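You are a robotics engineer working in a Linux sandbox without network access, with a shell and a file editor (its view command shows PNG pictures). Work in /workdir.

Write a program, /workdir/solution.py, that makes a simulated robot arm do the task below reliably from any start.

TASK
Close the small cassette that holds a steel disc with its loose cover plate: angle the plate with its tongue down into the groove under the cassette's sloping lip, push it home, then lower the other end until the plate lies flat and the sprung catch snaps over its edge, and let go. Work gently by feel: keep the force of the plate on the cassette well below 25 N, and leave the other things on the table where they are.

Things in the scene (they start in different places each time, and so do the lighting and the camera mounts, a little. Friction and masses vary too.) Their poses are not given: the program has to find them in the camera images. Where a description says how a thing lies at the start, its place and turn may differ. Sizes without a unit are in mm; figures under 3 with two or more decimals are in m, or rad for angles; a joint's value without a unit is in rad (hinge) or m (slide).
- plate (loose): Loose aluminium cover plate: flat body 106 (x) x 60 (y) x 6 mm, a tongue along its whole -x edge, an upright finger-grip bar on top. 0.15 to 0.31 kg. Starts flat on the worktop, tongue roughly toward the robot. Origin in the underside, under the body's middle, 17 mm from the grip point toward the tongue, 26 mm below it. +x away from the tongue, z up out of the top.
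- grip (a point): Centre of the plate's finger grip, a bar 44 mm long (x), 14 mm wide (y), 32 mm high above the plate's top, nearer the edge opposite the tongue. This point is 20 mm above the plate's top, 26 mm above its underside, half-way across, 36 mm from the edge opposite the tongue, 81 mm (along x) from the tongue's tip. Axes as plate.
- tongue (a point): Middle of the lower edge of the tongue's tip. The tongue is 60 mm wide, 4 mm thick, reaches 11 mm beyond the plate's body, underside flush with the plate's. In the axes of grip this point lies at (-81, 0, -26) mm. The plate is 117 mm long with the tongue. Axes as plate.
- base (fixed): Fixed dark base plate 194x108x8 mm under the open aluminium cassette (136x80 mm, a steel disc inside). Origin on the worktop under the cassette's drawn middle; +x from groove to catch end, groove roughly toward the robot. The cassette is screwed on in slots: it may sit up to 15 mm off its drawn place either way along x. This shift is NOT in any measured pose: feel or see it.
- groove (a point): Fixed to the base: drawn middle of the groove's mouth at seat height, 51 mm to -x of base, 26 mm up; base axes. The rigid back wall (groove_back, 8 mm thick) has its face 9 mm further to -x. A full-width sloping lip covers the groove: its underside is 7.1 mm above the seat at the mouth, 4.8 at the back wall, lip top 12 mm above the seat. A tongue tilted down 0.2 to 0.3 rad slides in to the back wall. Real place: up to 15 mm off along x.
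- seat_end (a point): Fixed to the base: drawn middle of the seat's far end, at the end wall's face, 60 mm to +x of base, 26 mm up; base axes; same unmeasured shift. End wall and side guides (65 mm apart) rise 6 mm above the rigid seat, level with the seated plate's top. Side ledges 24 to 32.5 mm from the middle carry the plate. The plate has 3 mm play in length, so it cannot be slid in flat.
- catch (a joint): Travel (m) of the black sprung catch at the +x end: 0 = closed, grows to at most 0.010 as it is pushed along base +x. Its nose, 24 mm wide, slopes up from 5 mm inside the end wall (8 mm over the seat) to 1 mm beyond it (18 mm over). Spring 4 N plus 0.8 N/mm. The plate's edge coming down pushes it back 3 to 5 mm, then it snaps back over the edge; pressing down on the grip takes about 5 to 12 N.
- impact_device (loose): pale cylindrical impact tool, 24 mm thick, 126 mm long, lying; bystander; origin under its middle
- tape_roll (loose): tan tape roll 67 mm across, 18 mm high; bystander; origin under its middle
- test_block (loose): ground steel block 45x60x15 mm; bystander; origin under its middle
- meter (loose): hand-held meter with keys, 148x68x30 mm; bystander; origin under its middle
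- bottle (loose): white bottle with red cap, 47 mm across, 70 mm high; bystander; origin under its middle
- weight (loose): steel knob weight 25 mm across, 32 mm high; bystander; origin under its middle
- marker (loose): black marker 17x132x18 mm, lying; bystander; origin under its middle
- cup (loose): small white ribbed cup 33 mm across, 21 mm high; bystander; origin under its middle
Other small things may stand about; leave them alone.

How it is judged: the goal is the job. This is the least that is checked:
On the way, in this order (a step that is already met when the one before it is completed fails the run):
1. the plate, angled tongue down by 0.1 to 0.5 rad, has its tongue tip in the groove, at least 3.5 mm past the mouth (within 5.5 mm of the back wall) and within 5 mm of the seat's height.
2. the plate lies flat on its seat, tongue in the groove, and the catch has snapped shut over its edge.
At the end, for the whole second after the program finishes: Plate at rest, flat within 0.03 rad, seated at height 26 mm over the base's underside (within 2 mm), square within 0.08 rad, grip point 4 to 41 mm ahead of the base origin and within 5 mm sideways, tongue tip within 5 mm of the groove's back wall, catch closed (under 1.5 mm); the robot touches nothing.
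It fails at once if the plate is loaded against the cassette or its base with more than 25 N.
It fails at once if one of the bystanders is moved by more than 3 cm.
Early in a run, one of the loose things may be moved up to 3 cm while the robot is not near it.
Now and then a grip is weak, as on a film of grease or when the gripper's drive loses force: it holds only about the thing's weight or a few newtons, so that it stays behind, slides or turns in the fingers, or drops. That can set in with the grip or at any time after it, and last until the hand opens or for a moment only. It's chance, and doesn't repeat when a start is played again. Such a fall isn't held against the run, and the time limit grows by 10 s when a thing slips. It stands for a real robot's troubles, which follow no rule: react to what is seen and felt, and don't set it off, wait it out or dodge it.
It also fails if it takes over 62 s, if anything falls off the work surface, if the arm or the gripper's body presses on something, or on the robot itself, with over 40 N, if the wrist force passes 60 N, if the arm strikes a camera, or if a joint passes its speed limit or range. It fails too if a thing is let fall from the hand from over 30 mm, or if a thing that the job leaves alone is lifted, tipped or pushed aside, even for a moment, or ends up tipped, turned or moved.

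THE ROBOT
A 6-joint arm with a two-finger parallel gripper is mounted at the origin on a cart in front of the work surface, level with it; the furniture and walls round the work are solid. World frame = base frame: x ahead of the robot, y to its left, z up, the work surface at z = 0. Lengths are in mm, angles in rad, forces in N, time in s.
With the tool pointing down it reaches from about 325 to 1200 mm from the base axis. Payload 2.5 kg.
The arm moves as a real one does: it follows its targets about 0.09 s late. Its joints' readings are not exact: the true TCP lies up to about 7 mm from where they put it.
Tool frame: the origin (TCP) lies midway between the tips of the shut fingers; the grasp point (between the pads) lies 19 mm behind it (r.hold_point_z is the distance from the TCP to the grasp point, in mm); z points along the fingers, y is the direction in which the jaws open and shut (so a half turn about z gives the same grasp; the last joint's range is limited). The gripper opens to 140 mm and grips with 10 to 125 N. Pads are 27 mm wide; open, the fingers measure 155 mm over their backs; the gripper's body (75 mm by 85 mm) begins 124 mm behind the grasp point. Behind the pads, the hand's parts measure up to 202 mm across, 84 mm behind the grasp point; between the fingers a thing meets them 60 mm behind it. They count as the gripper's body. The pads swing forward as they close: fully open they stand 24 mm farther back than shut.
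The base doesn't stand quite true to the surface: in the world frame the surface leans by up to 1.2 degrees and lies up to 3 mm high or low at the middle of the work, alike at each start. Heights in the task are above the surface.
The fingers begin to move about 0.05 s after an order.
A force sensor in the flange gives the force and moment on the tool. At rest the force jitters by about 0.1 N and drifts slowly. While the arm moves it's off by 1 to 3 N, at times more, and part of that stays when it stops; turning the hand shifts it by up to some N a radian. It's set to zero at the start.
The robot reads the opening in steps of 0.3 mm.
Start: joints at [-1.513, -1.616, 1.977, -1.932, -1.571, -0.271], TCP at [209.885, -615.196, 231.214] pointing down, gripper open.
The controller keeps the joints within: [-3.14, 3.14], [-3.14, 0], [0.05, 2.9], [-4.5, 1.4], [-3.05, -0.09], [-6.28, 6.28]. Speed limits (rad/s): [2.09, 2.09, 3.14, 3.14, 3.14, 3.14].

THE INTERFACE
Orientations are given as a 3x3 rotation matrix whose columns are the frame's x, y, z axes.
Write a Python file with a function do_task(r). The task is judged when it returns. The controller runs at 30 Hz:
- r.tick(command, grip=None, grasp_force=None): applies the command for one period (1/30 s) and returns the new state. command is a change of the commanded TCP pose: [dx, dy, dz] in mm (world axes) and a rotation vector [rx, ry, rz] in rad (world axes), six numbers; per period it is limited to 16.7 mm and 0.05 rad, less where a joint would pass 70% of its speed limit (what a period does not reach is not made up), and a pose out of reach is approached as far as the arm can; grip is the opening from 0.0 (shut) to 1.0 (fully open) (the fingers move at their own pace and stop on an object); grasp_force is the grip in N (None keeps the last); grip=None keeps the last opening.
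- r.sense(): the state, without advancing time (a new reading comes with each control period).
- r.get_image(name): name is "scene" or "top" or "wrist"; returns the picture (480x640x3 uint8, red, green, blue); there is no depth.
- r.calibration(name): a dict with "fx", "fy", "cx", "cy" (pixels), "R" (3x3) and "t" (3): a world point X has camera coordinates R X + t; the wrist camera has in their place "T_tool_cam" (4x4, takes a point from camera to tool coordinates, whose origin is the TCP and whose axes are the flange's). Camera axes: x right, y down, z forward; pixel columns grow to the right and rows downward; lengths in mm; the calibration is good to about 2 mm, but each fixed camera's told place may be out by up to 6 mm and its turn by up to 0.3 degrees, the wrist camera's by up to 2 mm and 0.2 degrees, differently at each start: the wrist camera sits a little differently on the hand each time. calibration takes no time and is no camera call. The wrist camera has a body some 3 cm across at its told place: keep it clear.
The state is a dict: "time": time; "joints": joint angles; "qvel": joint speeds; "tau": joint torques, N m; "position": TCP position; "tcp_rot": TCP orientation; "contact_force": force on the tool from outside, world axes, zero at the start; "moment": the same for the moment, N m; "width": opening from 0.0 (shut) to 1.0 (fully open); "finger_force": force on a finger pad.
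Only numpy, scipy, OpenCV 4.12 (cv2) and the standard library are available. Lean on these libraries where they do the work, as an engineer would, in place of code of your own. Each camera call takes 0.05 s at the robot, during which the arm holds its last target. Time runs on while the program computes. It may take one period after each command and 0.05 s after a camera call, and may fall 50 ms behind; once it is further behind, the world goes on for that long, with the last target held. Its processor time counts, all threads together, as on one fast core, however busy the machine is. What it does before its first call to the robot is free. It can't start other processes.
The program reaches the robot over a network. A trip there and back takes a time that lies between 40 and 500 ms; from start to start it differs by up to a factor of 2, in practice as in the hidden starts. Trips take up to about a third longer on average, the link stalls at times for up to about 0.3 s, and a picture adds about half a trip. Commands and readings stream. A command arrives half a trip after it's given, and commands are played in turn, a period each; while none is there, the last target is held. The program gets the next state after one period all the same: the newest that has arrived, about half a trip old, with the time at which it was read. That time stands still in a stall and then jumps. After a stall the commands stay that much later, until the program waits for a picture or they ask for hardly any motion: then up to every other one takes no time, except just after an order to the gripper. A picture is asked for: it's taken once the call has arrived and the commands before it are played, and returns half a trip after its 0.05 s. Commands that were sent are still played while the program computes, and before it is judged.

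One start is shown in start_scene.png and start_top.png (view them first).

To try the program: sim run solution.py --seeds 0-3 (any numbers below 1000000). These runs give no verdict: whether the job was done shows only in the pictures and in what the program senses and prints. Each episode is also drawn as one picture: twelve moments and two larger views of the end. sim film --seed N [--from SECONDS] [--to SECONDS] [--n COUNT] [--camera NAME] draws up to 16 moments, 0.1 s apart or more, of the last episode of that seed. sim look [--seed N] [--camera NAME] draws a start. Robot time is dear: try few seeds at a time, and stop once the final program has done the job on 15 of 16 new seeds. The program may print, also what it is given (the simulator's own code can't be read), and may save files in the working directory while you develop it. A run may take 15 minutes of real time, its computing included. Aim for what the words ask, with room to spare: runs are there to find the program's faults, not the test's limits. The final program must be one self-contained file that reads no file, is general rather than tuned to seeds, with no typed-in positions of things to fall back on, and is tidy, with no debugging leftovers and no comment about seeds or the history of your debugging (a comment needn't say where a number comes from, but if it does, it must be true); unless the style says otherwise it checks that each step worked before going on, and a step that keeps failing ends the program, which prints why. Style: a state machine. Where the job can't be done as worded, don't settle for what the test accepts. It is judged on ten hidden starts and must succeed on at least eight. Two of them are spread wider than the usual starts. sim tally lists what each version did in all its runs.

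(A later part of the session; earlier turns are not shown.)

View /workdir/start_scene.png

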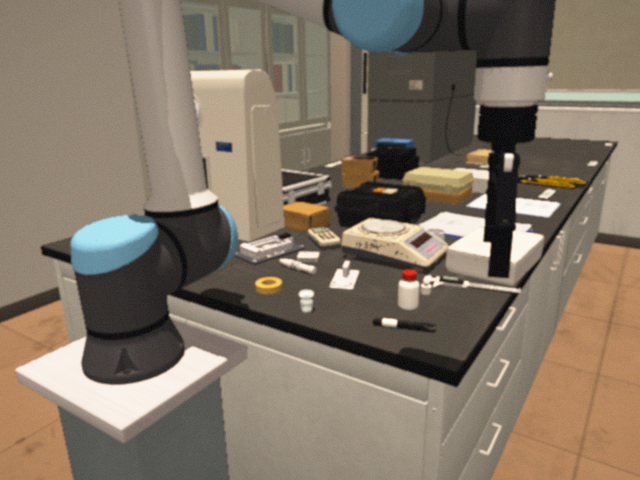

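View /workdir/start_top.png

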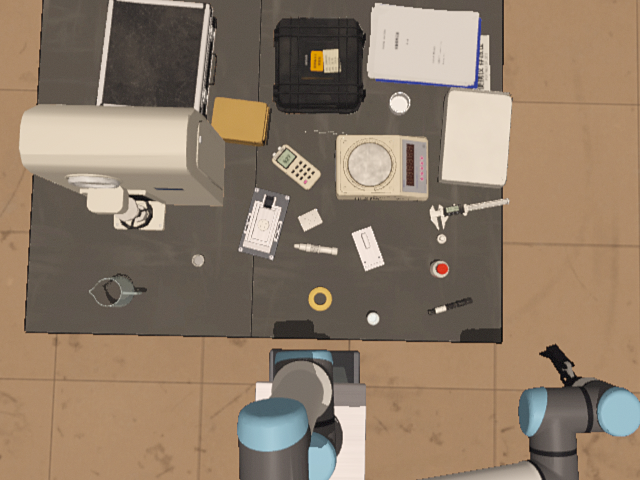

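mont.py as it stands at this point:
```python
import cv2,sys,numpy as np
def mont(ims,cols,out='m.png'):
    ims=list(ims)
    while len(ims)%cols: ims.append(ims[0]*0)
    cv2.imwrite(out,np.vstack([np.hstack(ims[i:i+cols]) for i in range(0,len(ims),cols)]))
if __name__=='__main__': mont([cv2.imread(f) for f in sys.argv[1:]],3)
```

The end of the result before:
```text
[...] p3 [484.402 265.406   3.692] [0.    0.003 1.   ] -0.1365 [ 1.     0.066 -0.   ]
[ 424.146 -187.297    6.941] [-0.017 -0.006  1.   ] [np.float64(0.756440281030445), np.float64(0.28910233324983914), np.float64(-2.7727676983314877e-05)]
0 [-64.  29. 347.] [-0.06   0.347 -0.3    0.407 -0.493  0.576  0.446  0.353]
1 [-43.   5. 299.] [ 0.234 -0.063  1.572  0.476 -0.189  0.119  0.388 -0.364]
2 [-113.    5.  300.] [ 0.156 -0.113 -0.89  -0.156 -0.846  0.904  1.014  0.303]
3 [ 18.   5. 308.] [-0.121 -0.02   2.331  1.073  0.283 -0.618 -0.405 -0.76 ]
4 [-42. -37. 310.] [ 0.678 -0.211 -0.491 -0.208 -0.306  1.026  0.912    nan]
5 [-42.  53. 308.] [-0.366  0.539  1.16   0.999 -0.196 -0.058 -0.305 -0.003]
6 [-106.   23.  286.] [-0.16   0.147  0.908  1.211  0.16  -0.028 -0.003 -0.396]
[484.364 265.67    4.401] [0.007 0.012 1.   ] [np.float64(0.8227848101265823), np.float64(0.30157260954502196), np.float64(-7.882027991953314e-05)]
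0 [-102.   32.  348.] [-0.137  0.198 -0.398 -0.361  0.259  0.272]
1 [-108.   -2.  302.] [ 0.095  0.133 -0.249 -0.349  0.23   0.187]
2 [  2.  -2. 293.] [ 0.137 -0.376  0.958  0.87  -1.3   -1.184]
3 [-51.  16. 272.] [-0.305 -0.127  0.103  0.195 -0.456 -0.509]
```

```bash
cd /workdir; cat > solution.py <<'E'
"""Close the cassette with its cover plate.

The top camera gives rough places, the wrist camera gives exact poses by
fitting the parts' outlines, and the seat, the groove's back wall and the catch
are found by feel. Lengths are in mm, angles in rad, forces in N. A pose is a
4x4 matrix. The cassette's frame has the base's axes and lies on the worktop
under the cassette's real middle.
"""
from collections import Counter, namedtuple
from itertools import permutations

import cv2
import numpy as np
from numpy.linalg import inv, norm
from scipy.ndimage import map_coordinates, maximum_filter
from scipy.optimize import least_squares
from scipy.spatial.transform import Rotation

PERIOD = 1 / 30
FULL_OPENING = 140.0

# Plate, in its own frame.
TONGUE_X = -64.0
GRIP_X = 17.0
PLATE_TOP = 6.0
HOLE_X, HOLE_Y, HOLE_RADIUS = -40.0, 22.0, 3.0

# Cassette, in its own frame.
SEAT_Z = 26.0
BACK_WALL_X = -60.0
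MOUTH_X = -51.0
NOSE_X, NOSE_Z = 55.0, 34.0

# How the job is done.
TIP_CLEARANCE = 5.0      # fingertips above the plate's top
GRASP_OPENING = 32.0
GRASP_FORCE = 40.0
CARRY_HEIGHT = 90.0      # plate's underside above the worktop
ENTRY_TILT = 0.24
ENTRY_X = MOUTH_X + 6.0  # where the tongue comes down on the seat
MAX_TRIES = 3


# ---------------------------------------------------------------- geometry

def pose(position=(0, 0, 0), rotvec=(0, 0, 0)):
    T = np.eye(4)
    T[:3, :3] = Rotation.from_rotvec(rotvec).as_matrix()
    T[:3, 3] = position
    return T


def apply(T, points):
    return np.asarray(points, float) @ T[:3, :3].T + T[:3, 3]


def rotvec_of(T):
    return Rotation.from_matrix(T[:3, :3]).as_rotvec()


def yaw_of(T):
    return np.arctan2(T[1, 0], T[0, 0])


def levelled(T, height):
    return pose((*T[:2, 3], height), (0, 0, yaw_of(T)))


def at_height(T, height):
    return pose((0, 0, height - T[2, 3])) @ T


# Hand pointing down on a part, with the camera on the part's -x side.
DOWN = pose(rotvec=(0, np.pi, 0))
GRASP = pose((GRIP_X, 0, PLATE_TOP + TIP_CLEARANCE)) @ DOWN


# ------------------------------------------------------------------ vision

# Points on a part's edges, each with its direction from bright to dark.
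Outline = namedtuple("Outline", "points normals")
# A part from above: strips (x from, x to, half width, shade) in a window.
Sketch = namedtuple("Sketch", "height half_size strips")


def edge(start, end, normal):
    count = int(norm(np.subtract(end, start)) / 2) + 1
    return Outline(np.linspace(start, end, count), np.tile(normal, (count, 1)).astype(float))


def rim(centre, radius):
    angles = np.arange(12) * np.pi / 6
    out = np.column_stack([np.cos(angles), np.sin(angles), 0 * angles])
    return Outline(centre + radius * out, -out)


def joined(*outlines):
    return Outline(*map(np.vstack, zip(*outlines)))


def sides(x0, x1, half_width, z):
    return joined(*(edge((x0, s * half_width, z), (x1, s * half_width, z), (0, s, 0))
                    for s in (-1, 1)))


HOLES = joined(*(rim((HOLE_X, s * HOLE_Y, PLATE_TOP), HOLE_RADIUS) for s in (-1, 1)))
HELD_PLATE = joined(HOLES, edge((TONGUE_X, -27, 4), (TONGUE_X, 27, 4), (-1, 0, 0)),
                    sides(-62, -55, 30, 4), sides(-51, 15, 30, PLATE_TOP))
PLATE = joined(HELD_PLATE, sides(17, 50, 30, PLATE_TOP),
               edge((53, -27, PLATE_TOP), (53, 27, PLATE_TOP), (1, 0, 0)))
CASSETTE = joined(edge((-68, -37, 38), (-68, 37, 38), (-1, 0, 0)),
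                  sides(-66, -53, 40, 38), sides(-47, -30, 40, 32), sides(30, 66, 40, 32),
                  edge((68, -38, 32), (68, -22, 32), (1, 0, 0)),
                  edge((68, 22, 32), (68, 38, 32), (1, 0, 0)))
NOSE = edge((NOSE_X, -9, NOSE_Z), (NOSE_X, 9, NOSE_Z), (1, 0, 0))

PLATE_SKETCH = Sketch(PLATE_TOP, (76, 44), [(TONGUE_X, 53, 30, 1.0)])
CASSETTE_SKETCH = Sketch(32, (95, 58), [(-97, 97, 54, 0.3), (-68, 68, 40, 1.0), (55, 85, 12, -0.3)])


class View:
    """A picture together with the camera that took it."""

    def __init__(self, image, calibration, camera_pose):
        grey = cv2.cvtColor(image, cv2.COLOR_RGB2GRAY).astype(np.float32)
        self.grey = cv2.GaussianBlur(grey, (0, 0), 0.7)
        self.pose = camera_pose
        self.K = np.array([[calibration["fx"], 0, calibration["cx"]],
                           [0, calibration["fy"], calibration["cy"]], [0, 0, 1]])
        self.P = self.K @ inv(camera_pose)[:3]

    def project(self, points):
        h = points @ self.P[:, :3].T + self.P[:, 3]
        return h[:, :2] / h[:, 2:]

    def search(self, sketch, centre, half_range, yaws, cell):
        """Best match of a sketch on the worktop, as (correlation, pose)."""
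        margin = int(np.hypot(*sketch.half_size) / cell) + 1
        size = (2 * np.asarray(half_range) / cell).astype(int) + 2 * margin + 1
        first = np.asarray(centre[:2]) - half_range
        corner = first - margin * cell
        grid = [[cell, 0, corner[0]], [0, cell, corner[1]], [0, 0, sketch.height], [0, 0, 1]]
        flat = np.log(10 + cv2.warpPerspective(
            self.grey, self.P @ grid, tuple(size), borderMode=cv2.BORDER_REPLICATE,
            flags=cv2.INTER_LINEAR | cv2.WARP_INVERSE_MAP))
        u, v = np.meshgrid(*[np.arange(-margin, margin + 1) * cell] * 2)
        matches = []
        for yaw in yaws:
            x, y = u * np.cos(yaw) + v * np.sin(yaw), v * np.cos(yaw) - u * np.sin(yaw)
            template = np.zeros(x.shape, np.float32)
            for x0, x1, half_width, shade in sketch.strips:
                depth = np.minimum(np.minimum(x - x0, x1 - x), half_width - abs(y))
                template += (shade - template) * np.clip(depth / cell + 0.5, 0, 1)
            mask = (abs(x) < sketch.half_size[0]) & (abs(y) < sketch.half_size[1])
            score = cv2.matchTemplate(flat, template, cv2.TM_CCOEFF_NORMED, mask=mask.astype(np.float32))
            _, best, _, index = cv2.minMaxLoc(np.where(abs(score) <= 1, score, 0))
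            matches.append((best, pose((*(first + cell * np.array(index)), 0), (0, 0, yaw))))
        return max(matches, key=lambda match: match[0])

    def edges(self, outline, T, reach):
        """The strongest edge within `reach` pixels of each outline point that has one.

        Returns those points, the edges' pixels and the edges' normals.
        """
        points, normals = outline
        pixels = self.project(apply(T, points))
        along = self.project(apply(T, points + np.cross(normals, (0, 0, 1)))) - pixels
        across = along[:, ::-1] * (1, -1) / norm(along, axis=1, keepdims=True)
        steps = np.arange(-reach - 1.5, reach + 1.6, 0.5)
        lines = pixels[:, None] + steps[:, None] * across[:, None]
        shades = map_coordinates(self.grey, [lines[..., 1], lines[..., 0]], order=1, mode="nearest")
        drop = shades[:, :-4] - shades[:, 4:]
        contrast = (drop / (shades[:, :-4] + shades[:, 4:] + 1))[:, 1:-1]
        contrast[(drop[:, 1:-1] < drop[:, :-2]) | (drop[:, 1:-1] <= drop[:, 2:])] = 0
        rows, peak = np.arange(len(points)), contrast.argmax(axis=1)
        a, b, c = (drop[rows, peak + k] for k in range(3))
        offset = steps[peak + 3] + 0.25 * (a - c) / np.minimum(a - 2 * b + c, -1e-6)
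        found = contrast[rows, peak] > 0.05
        return points[found], (pixels + offset[:, None] * across)[found], across[found]

    def misfit(self, edges, T):
        points, pixels, across = edges
        return np.sum((self.project(apply(T, points)) - pixels) * across, axis=1)

    def support(self, outline, T):
        """Share of the outline that lies on edges in the picture."""
        return np.sum(abs(self.misfit(self.edges(outline, T, 1.5), T)) < 1.0) / len(outline.points)

    def fit(self, outline, guess, spread, reaches=(7, 3.5, 2)):
        """Pose that lays the outline on the picture's edges.

        `spread` is how far the guess may be off in its own x, y, z, roll, pitch and yaw.
        """
        def moved(change):
            return guess @ pose(*np.split(change * spread, 2))

        change = np.zeros(6)
        for reach in reaches:
            edges = self.edges(outline, moved(change), reach)
            change = least_squares(lambda c: np.r_[self.misfit(edges, moved(c)), 0.5 * c], change,
                                   loss="cauchy", f_scale=reach / 4, max_nfev=8).x
        return moved(change)

    def hole_pairs(self, height):
        """Level plate poses, near the given height, that fit a pair of dark spots."""
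        scale = self.K[0, 0] / (self.pose[2, 3] - height)
        radius = int(round((HOLE_RADIUS + 2) * scale))
        ring = cv2.circle(np.zeros((2 * radius + 1,) * 2, np.uint8), (radius, radius), radius, 1)
        middle = cv2.GaussianBlur(self.grey, (0, 0), 0.4 * HOLE_RADIUS * scale)
        depth = 1 - (middle + 10) / (cv2.erode(self.grey, ring) + 10)
        rows, columns = np.nonzero((depth > 0.12) & (depth == maximum_filter(depth, 2 * radius)))
        deepest = np.argsort(-depth[rows, columns])[:20]
        pixels = np.column_stack([columns, rows, np.ones(len(rows))])[deepest]
        rays = pixels @ (self.pose[:3, :3] @ inv(self.K)).T
        rays /= -rays[:, 2:]
        for left, right in permutations(rays, 2):
            distance = 2 * HOLE_Y / norm(left - right)
            centre = self.pose[:3, 3] + distance * (left + right) / 2
            if abs(centre[2] - height) < 45:
                dx, dy, _ = left - right
                yield pose(centre, (0, 0, np.arctan2(-dx, dy))) @ pose((-HOLE_X, 0, -PLATE_TOP))


# ------------------------------------------------------------------ motion

class Arm:
    """The robot, driven by absolute TCP poses."""

    def __init__(self, robot):
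        self.robot = robot
        self.state = robot.sense()
        self.target = self.tcp
        self.fresh = True
        self.zero = np.zeros(3)

    @property
    def tcp(self):
        T = pose(self.state["position"])
        T[:3, :3] = self.state["tcp_rot"]
        return T

    @property
    def force(self):
        return self.state["contact_force"] - self.zero

    @property
    def opening(self):
        return self.state["width"] * FULL_OPENING

    @property
    def lead(self):
        """How far the commands have run ahead of the last reading."""
        return norm(self.target[:3, 3] - self.state["position"])

    def step(self, target=None, **gripper):
        target = self.target if target is None else target
        command = np.r_[target[:3, 3] - self.target[:3, 3], rotvec_of(target @ inv(self.target))]
        before = self.state["time"]
        self.state = self.robot.tick(command, **gripper)
        self.target, self.fresh = target, self.state["time"] > before

    def readings(self, count):
        """Hold still, yielding at each of the next `count` new readings."""
        while count:
            self.step()
            if self.fresh:
                count -= 1
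                yield self.state

    def move(self, *waypoints, speed=300.0, stop=None):
        """Go smoothly by the waypoints. Returns False if `stop` ended the move."""
        for goal in waypoints:
            start = self.target
            shift, turn = goal[:3, 3] - start[:3, 3], rotvec_of(goal @ inv(start))
            if norm(shift) < 0.01 and norm(turn) < 1e-4:
                continue
            duration = max(1.5 * norm(shift) / speed, 1.3 * norm(turn), np.sqrt(norm(shift) / 250), 0.2)
            for u in np.linspace(0, 1, int(duration / PERIOD) + 2)[1:]:
                share = u * u * (3 - 2 * u)
                target = pose(rotvec=share * turn) @ start
                target[:3, 3] = start[:3, 3] + share * shift
                self.step(target)
                if stop and stop():
                    self.settle()
                    return False
        self.settle()
        return True

    def settle(self):
        for state in self.readings(30):
            if self.lead < 0.25 and np.max(np.abs(state["qvel"])) < 0.008:
                return
        if self.lead > 3:
            self.target = self.tcp

    def creep(self, direction, distance, limit):
        """Go slowly in a direction. Returns True if a force of `limit` opposed it."""
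        travelled = 0.0
        for _ in range(int(20 * distance) + 30):
            if -self.force @ direction > limit:
                return True
            if travelled >= distance:
                break
            stride = 0.3 if self.fresh and self.lead < 1.5 else 0.0
            travelled += stride
            self.step(pose(stride * direction) @ self.target)
        return False

    def tare(self):
        self.zero = np.mean([state["contact_force"] for state in self.readings(5)], axis=0)

    def order_opening(self, opening):
        self.step(grip=opening / FULL_OPENING, grasp_force=GRASP_FORCE)

    def open_to(self, opening):
        self.order_opening(opening)
        for _ in self.readings(45):
            if abs(self.opening - opening) < 2:
                return

    def close(self):
        self.order_opening(0.0)
        firm = 0
        for state in self.readings(45):
            firm += state["finger_force"] > 0.7 * GRASP_FORCE
            if firm > 3 or self.opening < 3:
                return

    def look(self, camera="wrist"):
        image, calibration = self.robot.get_image(camera), self.robot.calibration(camera)
        self.state = self.robot.sense()
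        if camera == "wrist":
            return View(image, calibration, self.tcp @ calibration["T_tool_cam"])
        to_camera = pose(calibration["t"])
        to_camera[:3, :3] = calibration["R"]
        return View(image, calibration, inv(to_camera))


# ----------------------------------------------------------- state machine

class StepFailed(Exception):
    """A step's check failed; `recovery` is the state to go on from."""

    def __init__(self, reason, recovery):
        super().__init__(reason)
        self.recovery = recovery


class Job:
    """Each state is a method that returns the next state or raises StepFailed."""

    def __init__(self, robot):
        self.arm = Arm(robot)
        self.cassette = None   # in the world
        self.plate = None      # in the world, where it was last known to lie
        self.held = None       # the plate in the tool frame
        self.tip = None        # commanded tongue x, y, height over the seat, and tilt

    def run(self):
        failures = Counter()
        state = self.survey
        while state:
            try:
                state = state()
            except StepFailed as failure:
                print(f"{state.__name__}: {failure}")
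                failures[state.__name__] += 1
                if failures[state.__name__] >= MAX_TRIES:
                    print(f"Giving up: {state.__name__} failed {MAX_TRIES} times.")
                    return
                state = failure.recovery
        print("The cassette is closed.")

    # States

    def survey(self):
        view = self.arm.look("top")
        yaws = np.arange(-1.05, 1.1, 0.15)
        cassette_score, self.cassette = view.search(CASSETTE_SKETCH, (530, 0), (210, 560), yaws, 4)
        plate_score, self.plate = view.search(PLATE_SKETCH, (530, 0), (210, 560), yaws, 4)
        if min(cassette_score, plate_score) < 0.65:
            raise StepFailed("the top camera does not show both parts", self.survey)
        return self.measure_cassette

    def measure_cassette(self):
        arm = self.arm
        arm.move(self.cassette @ pose((10, -10, 120), (0, 0, 0.08)) @ DOWN)
        view = arm.look()
        yaws = yaw_of(self.cassette) + np.linspace(-0.2, 0.2, 9)
        _, rough = view.search(CASSETTE_SKETCH, self.cassette[:3, 3], (40, 40), yaws, 2)
        spread = (10, 10, 10, 0.015, 0.015, 0.1)
        far = view.fit(CASSETTE, rough, spread)
        if view.support(CASSETTE, far) < 0.6:
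            raise StepFailed("the cassette's outline does not fit", self.survey)
        arm.move(far @ pose((30, 0, 65), (0, 0, -0.06)) @ DOWN)
        view = arm.look()
        near = view.fit(CASSETTE, far, spread)
        if view.support(CASSETTE, near) < 0.6:
            raise StepFailed("the cassette's outline does not fit from close by", self.measure_cassette)
        lean = rotvec_of(inv(near) @ far) * (0.5, 0.5, 0)
        self.cassette = near @ pose((0, 0, SEAT_Z)) @ pose(rotvec=lean) @ pose((0, 0, -SEAT_Z))
        return self.find_plate

    def find_plate(self):
        arm = self.arm
        arm.move(at_height(arm.target, 110), levelled(self.plate, 0) @ pose((10, -10, 110)) @ DOWN)
        view = arm.look()
        yaws = yaw_of(self.plate) + np.linspace(-0.3, 0.3, 9)
        _, rough = view.search(PLATE_SKETCH, self.plate[:3, 3], (60, 60), yaws, 2)
        plate = view.fit(PLATE, rough, (10, 10, 10, 0.02, 0.02, 0.1))
        if view.support(PLATE, plate) < 0.6:
            raise StepFailed("the plate is not in sight", self.find_plate)
        self.plate = plate
        return self.grasp

    def grasp(self):
        arm = self.arm
        arm.move(self.plate @ pose((0, 0, 45)) @ GRASP)
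        view = arm.look()
        self.plate = view.fit(PLATE, self.plate, (10, 10, 10, 0.01, 0.01, 0.1))
        if view.support(HOLES, self.plate) < 0.6:
            raise StepFailed("the plate is no longer where it was seen", self.find_plate)
        arm.open_to(GRASP_OPENING)
        arm.move(self.plate @ pose((0, 0, 35)) @ GRASP, self.plate @ GRASP, speed=80)
        arm.close()
        if not self.holding():
            raise StepFailed("the fingers did not close on the grip", self.let_go)
        self.held = inv(GRASP)
        return self.lift

    def lift(self):
        arm = self.arm
        arm.move(pose((0, 0, 12)) @ arm.target, speed=40)
        view = arm.look()
        seen = view.fit(HELD_PLATE, arm.tcp @ self.held, (5, 3, 5, 0.003, 0.02, 0.02))
        held = inv(arm.tcp) @ seen
        slide = norm(apply(held, (HOLE_X, 0, 0)) - apply(self.held, (HOLE_X, 0, 0)))
        if not self.holding() or view.support(HOLES, seen) < 0.6 or slide > 6:
            raise StepFailed("the plate did not come up with the hand", self.let_go)
        self.held = held
        return self.carry

    def carry(self):
        arm = self.arm
        above = self.hand_for((ENTRY_X, 0, CARRY_HEIGHT - SEAT_Z, ENTRY_TILT))
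        self.tip = np.array([ENTRY_X, 0, 10, ENTRY_TILT])
        if not arm.move(at_height(arm.target, CARRY_HEIGHT + 11), above, self.hand_for(self.tip),
                        stop=lambda: not self.holding()):
            self.plate = arm.tcp @ self.held
            raise StepFailed("the plate fell", self.let_go)
        view = arm.look()
        if view.support(HOLES, arm.tcp @ self.held) < 0.6:
            raise StepFailed("the plate has moved in the fingers", self.let_go)
        return self.touch_seat

    def touch_seat(self):
        self.arm.tare()
        self.go_to((ENTRY_X, 0, 3.5, ENTRY_TILT))
        while self.force()[2] < 2.0:
            if self.tip[2] < -5:
                raise StepFailed("the seat was not felt", self.let_go)
            self.feel((0, 0, -3.0, 0))
        return self.push_home

    def push_home(self):
        while self.force()[0] < 5.0:
            if self.tip[0] < BACK_WALL_X - 5:
                raise StepFailed("the back wall was not felt", self.let_go)
            speed = 6.0 if self.tip[0] > BACK_WALL_X + 5 else 2.5
            self.feel((-speed, 0, 0, 0), press=(None, 0, 1.5))
        return self.lower

    def lower(self):
        while self.tip[3] > 0.125:
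            self.feel((0, 0, 0, -0.08), press=(1.5, 0, 1.5))
        while self.tip[3] > -0.06 and self.force()[2] < (17 if self.tip[3] > 0.02 else 12):
            self.feel((0, 0, 0, -0.035), press=(None, 0, None))
        return self.release

    def release(self):
        arm = self.arm
        list(arm.readings(10))
        arm.look()
        arm.open_to(GRASP_OPENING)
        arm.move(pose((0, 0, 45)) @ arm.target)
        arm.order_opening(FULL_OPENING)
        arm.move(self.cassette @ pose((75, -10, 90)) @ DOWN)
        arm.look()
        return None

    def let_go(self):
        arm = self.arm
        arm.open_to(GRASP_OPENING)
        arm.move(pose((0, 0, 45)) @ arm.target)
        arm.order_opening(FULL_OPENING)
        return self.find_plate

    # Helpers

    def holding(self):
        return 9 < self.arm.opening < 18

    def force(self):
        """Force on the plate, in the cassette's axes."""
        return self.arm.force @ self.cassette[:3, :3]

    def hand_for(self, tip):
        x, y, z, tilt = tip
        return self.cassette @ pose((x, y, SEAT_Z + z), (0, -tilt, 0)) @ pose((-TONGUE_X, 0, 0)) @ inv(self.held)

    def go_to(self, tip):
        self.tip = np.array(tip, float)
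        self.arm.move(self.hand_for(self.tip))

    def feel(self, velocity, press=(None, None, None)):
        """One period of slow motion, yielding on the axes that have a wanted force."""
        arm = self.arm
        if arm.fresh:
            if arm.lead < 1.6:
                self.tip += PERIOD * np.array(velocity)
            for axis, (wanted, felt) in enumerate(zip(press, self.force())):
                if wanted is not None:
                    self.tip[axis] += PERIOD * np.clip(0.15 * (felt - wanted), -1.5, 1.5)
        arm.step(self.hand_for(self.tip))


def do_task(r):
    Job(r).run()
E
cat > harness.py <<'E'

# ---- development harness (not part of the solution)
import pickle, functools
np.set_printoptions(precision=3,suppress=True,linewidth=200)
INJECT = globals().get('INJECT')
class Rec:
    def __init__(s,r): s.r=r; s.log=[]; s.ims=[]; s.job=None; s.name=''; s.n=0; s.mem={}
    def sense(s): return s.r.sense()
    def calibration(s,n): return s.r.calibration(n)
    def get_image(s,n):
        im=s.r.get_image(n); j=s.job
        s.ims.append((s.name,n,im,s.r.sense(),j.cassette,j.plate,j.held)); return im
    def tick(s,c,**k):
        s.n+=1
        if INJECT: k=INJECT(s,k)
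        st=s.r.tick(c,**k); j=s.job
        s.log.append((s.name,st,None if j.tip is None else j.tip.copy(),j.arm.zero,j.cassette,j.held)); return st
def do_task(r):
    rec=Rec(r); job=Job(rec); rec.job=job
    def wrap(f):
        @functools.wraps(f)
        def g():
            rec.name=f.__name__; rec.n=0; i=len(rec.log)
            try: return f()
            finally:
                F=[norm(l[1]['contact_force']-l[3]) for l in rec.log[i:]]
                x=''
                if rec.name=='measure_cassette': x=f'{job.cassette[:3,3]} n{job.cassette[:2,2]} yaw {yaw_of(job.cassette):.3f}'
                if rec.name in('find_plate','grasp'): x=f'{job.plate[:3,3]} n{job.plate[:2,2]} yaw {yaw_of(job.plate):.3f}'
                if rec.name=='lift': d=GRASP@job.held; x=f'{d[:3,3]} {rotvec_of(d)}'
                if rec.name in('touch_seat','push_home','lower','snap'): x=f'{job.tip} Fmax {max(F,default=0):.1f}'
                print(f'[{r.sense()["time"]:.1f}] {rec.name} {x}')
        return g
    for n in 'survey measure_cassette find_plate grasp lift carry touch_seat push_home lower snap release let_go inspect set_down withdraw search_plate back_off align'.split():
        if hasattr(job,n): setattr(job,n,wrap(getattr(job,n)))
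    tag='%.0f'%(r.calibration('wrist')['T_tool_cam'][0,3]*1000%10000)
    print('tag',tag)
    try: job.run()
    finally: pickle.dump((rec.log,rec.ims,{n:r.calibration(n) for n in('wrist','top')}),open(f'd/r{tag}.pkl','wb'))
E
cat > plot.py <<'E'
import sys,pickle,numpy as np,cv2
from solution import *
from mont import mont
import matplotlib; matplotlib.use('Agg'); import matplotlib.pyplot as plt
tags=sys.argv[1:]
fig,ax=plt.subplots(3,len(tags),figsize=(max(12,6*len(tags)),11),squeeze=False,sharex='col')
for k,tag in enumerate(tags):
    log,ims,cal=pickle.load(open(f'd/r{tag}.pkl','rb'))
    L=[l for l in log if l[0] in('touch_seat','push_home','lower','snap','release','withdraw','back_off')]
    t=[l[1]['time'] for l in L]
    F=np.array([(l[1]['contact_force']-l[3])@l[4][:3,:3] for l in L]); tip=np.array([l[2] for l in L])
    M=np.array([l[1]['moment']@l[4][:3,:3] for l in L]); M-=M[:5].mean(0)
    ax[0,k].plot(t,F); ax[0,k].set_title(tag); ax[1,k].plot(t,np.c_[(tip[:,0]+60)/3,tip[:,1:3],tip[:,3]*20]); ax[2,k].plot(t,M)
    for a in ax[:,k]: a.grid()
plt.tight_layout(); plt.savefig('p.png',dpi=80)
E
python3 -c "import matplotlib"; cat solution.py harness.py > dev.py; sim run dev.py --seeds 0-1
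```

```text
seed 0: ran (31.01 s, 0.29 s of it while the program computed)
  peaks (forces smoothed over 0.04 s; joint_speed as a share of its limit): {'wrist_N': 19.76, 'joint_speed': 0.51}
  printed:
    tag 6994
    [0.4] survey 
    [5.4] measure_cassette [490.539  37.855   5.505] n[-0.006  0.013] yaw -0.285
    [7.2] find_plate [ 469.964 -166.597    7.915] n[ 0.007 -0.002] yaw 0.360
    [10.2] grasp [ 469.793 -166.712    7.635] n[ 0.009 -0.001] yaw 0.359
    [11.1] lift [-0.129  0.867 -0.456] [0.    0.005 0.004]
    [14.3] carry 
    [16.7] touch_seat [-45.     0.     0.6    0.24] Fmax 10.1
    [20.3] push_home [-59.5     0.003   1.4     0.24 ] Fmax 5.6
    [26.9] lower [-58.979   0.016   1.288  -0.036] Fmax 12.3
    [29.7] release 
    The cassette is closed.
seed 1: ran (30.84 s, 0.29 s of it while the program computed)
  peaks (forces smoothed over 0.04 s; joint_speed as a share of its limit): {'wrist_N': 15.99, 'joint_speed': 0.43}
  printed:
    tag 6994
    [0.3] survey 
    [4.1] measure_cassette [ 424.022 -187.579    7.561] n[-0.005 -0.002] yaw 0.274
    [7.2] find_plate [484.551 265.787   4.234] n[0.001 0.001] yaw -0.136
    [10.1] grasp [484.512 265.382   4.106] n[-0.003 -0.003] yaw -0.136
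    [10.8] lift [-0.272 -1.009 -0.85 ] [-0.     0.022  0.001]
    [15.3] carry 
    [17.5] touch_seat [-45.     0.     0.9    0.24] Fmax 7.4
    [21.0] push_home [-59.333  -0.045   1.562   0.24 ] Fmax 6.2
    [27.3] lower [-58.91   -0.04    1.591  -0.042] Fmax 12.4
    [29.5] release 
    The cassette is closed.
seed 0 drawn, picture: /workdir/pics/film_7_0.png
seed 1 drawn, picture: /workdir/pics/film_7_1.png
2 run
Traceback (most recent call last):
  File "<string>", line 1, in <module>
    import matplotlib
ModuleNotFoundError: No module named 'matplotlib'
```

```bash
cd /workdir; python3 - <<'E'
s=open('harness.py').read()
s=s.replace("""    tag='%.0f'%(r.calibration('wrist')['T_tool_cam'][0,3]*1000%10000)
""","""    import time; tag='%d'%(int(np.random.default_rng(time.time_ns()).integers(1000))+1000*int(abs(r.calibration('top')['t'][0])*10%100))
""")
open('harness.py','w').write(s)
E
cat > plot.py <<'E'
import sys,pickle,numpy as np,cv2
from solution import *
from mont import mont
def panel(t,Y,lo,hi,title,stepy):
    W,H=800,300; im=np.full((H,W,3),255,np.uint8); t=np.array(t)
    X=lambda a:(a-t[0])/(t[-1]-t[0])*(W-40)+35; Yf=lambda y:H-10-(y-lo)/(hi-lo)*(H-20)
    for y in np.arange(lo,hi+1e-6,stepy):
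        cv2.line(im,(35,int(Yf(y))),(W,int(Yf(y))),(220,)*3); cv2.putText(im,f'{y:.1f}',(0,int(Yf(y))+4),0,.35,(0,0,0))
    for a in range(int(t[0])+1,int(t[-1])+1):
        cv2.line(im,(int(X(a)),0),(int(X(a)),H),(220,)*3); cv2.putText(im,str(a),(int(X(a)),H-2),0,.35,(0,0,0))
    for y,c in zip(np.array(Y).T,((0,0,220),(0,160,0),(220,0,0),(0,0,0),(200,0,200))):
        cv2.polylines(im,[np.c_[X(t),Yf(y)].astype(np.int32)],False,c,1,cv2.LINE_AA)
    cv2.putText(im,title,(50,20),0,.5,(0,0,0)); return im
P=[]
for tag in sys.argv[1:]:
    log,ims,cal=pickle.load(open(f'd/r{tag}.pkl','rb'))
    L=[l for l in log if l[0] in('touch_seat','push_home','lower','snap','release','withdraw','back_off') and l[2] is not None]
    t=[l[1]['time'] for l in L]
    F=np.array([(l[1]['contact_force']-l[3])@l[4][:3,:3] for l in L]); tip=np.array([l[2] for l in L])
    M=np.array([l[1]['moment']@l[4][:3,:3] for l in L]); M-=M[:5].mean(0)
    P+=[panel(t,F,-10,20,tag+' F xyz=rgb',5),panel(t,np.c_[(tip[:,0]+60)/3,tip[:,1:3],tip[:,3]*20],-2,6,'tip',1)]
    if len(sys.argv)==2: P+=[panel(t,M,-2,2,'M',.5)]
mont(P,2,'p.png')
E
python3 plot.py 6994; cat > ims.py <<'E'
import sys,pickle,cv2
from mont import mont
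log,ims,cal=pickle.load(open(f'd/r{sys.argv[1]}.pkl','rb'))
o=[]
for i,x in enumerate(ims):
    if i<int(sys.argv[2]): continue
    im=x[2][:,:,::-1].copy(); cv2.putText(im,f'{i} {x[0]} {x[3]["time"]:.1f}',(5,20),0,.7,(0,255,255),2); o.append(im)
mont(o[:12],3)
E
python3 ims.py 6994 3
```

View /workdir/p.png

View /workdir/m.png

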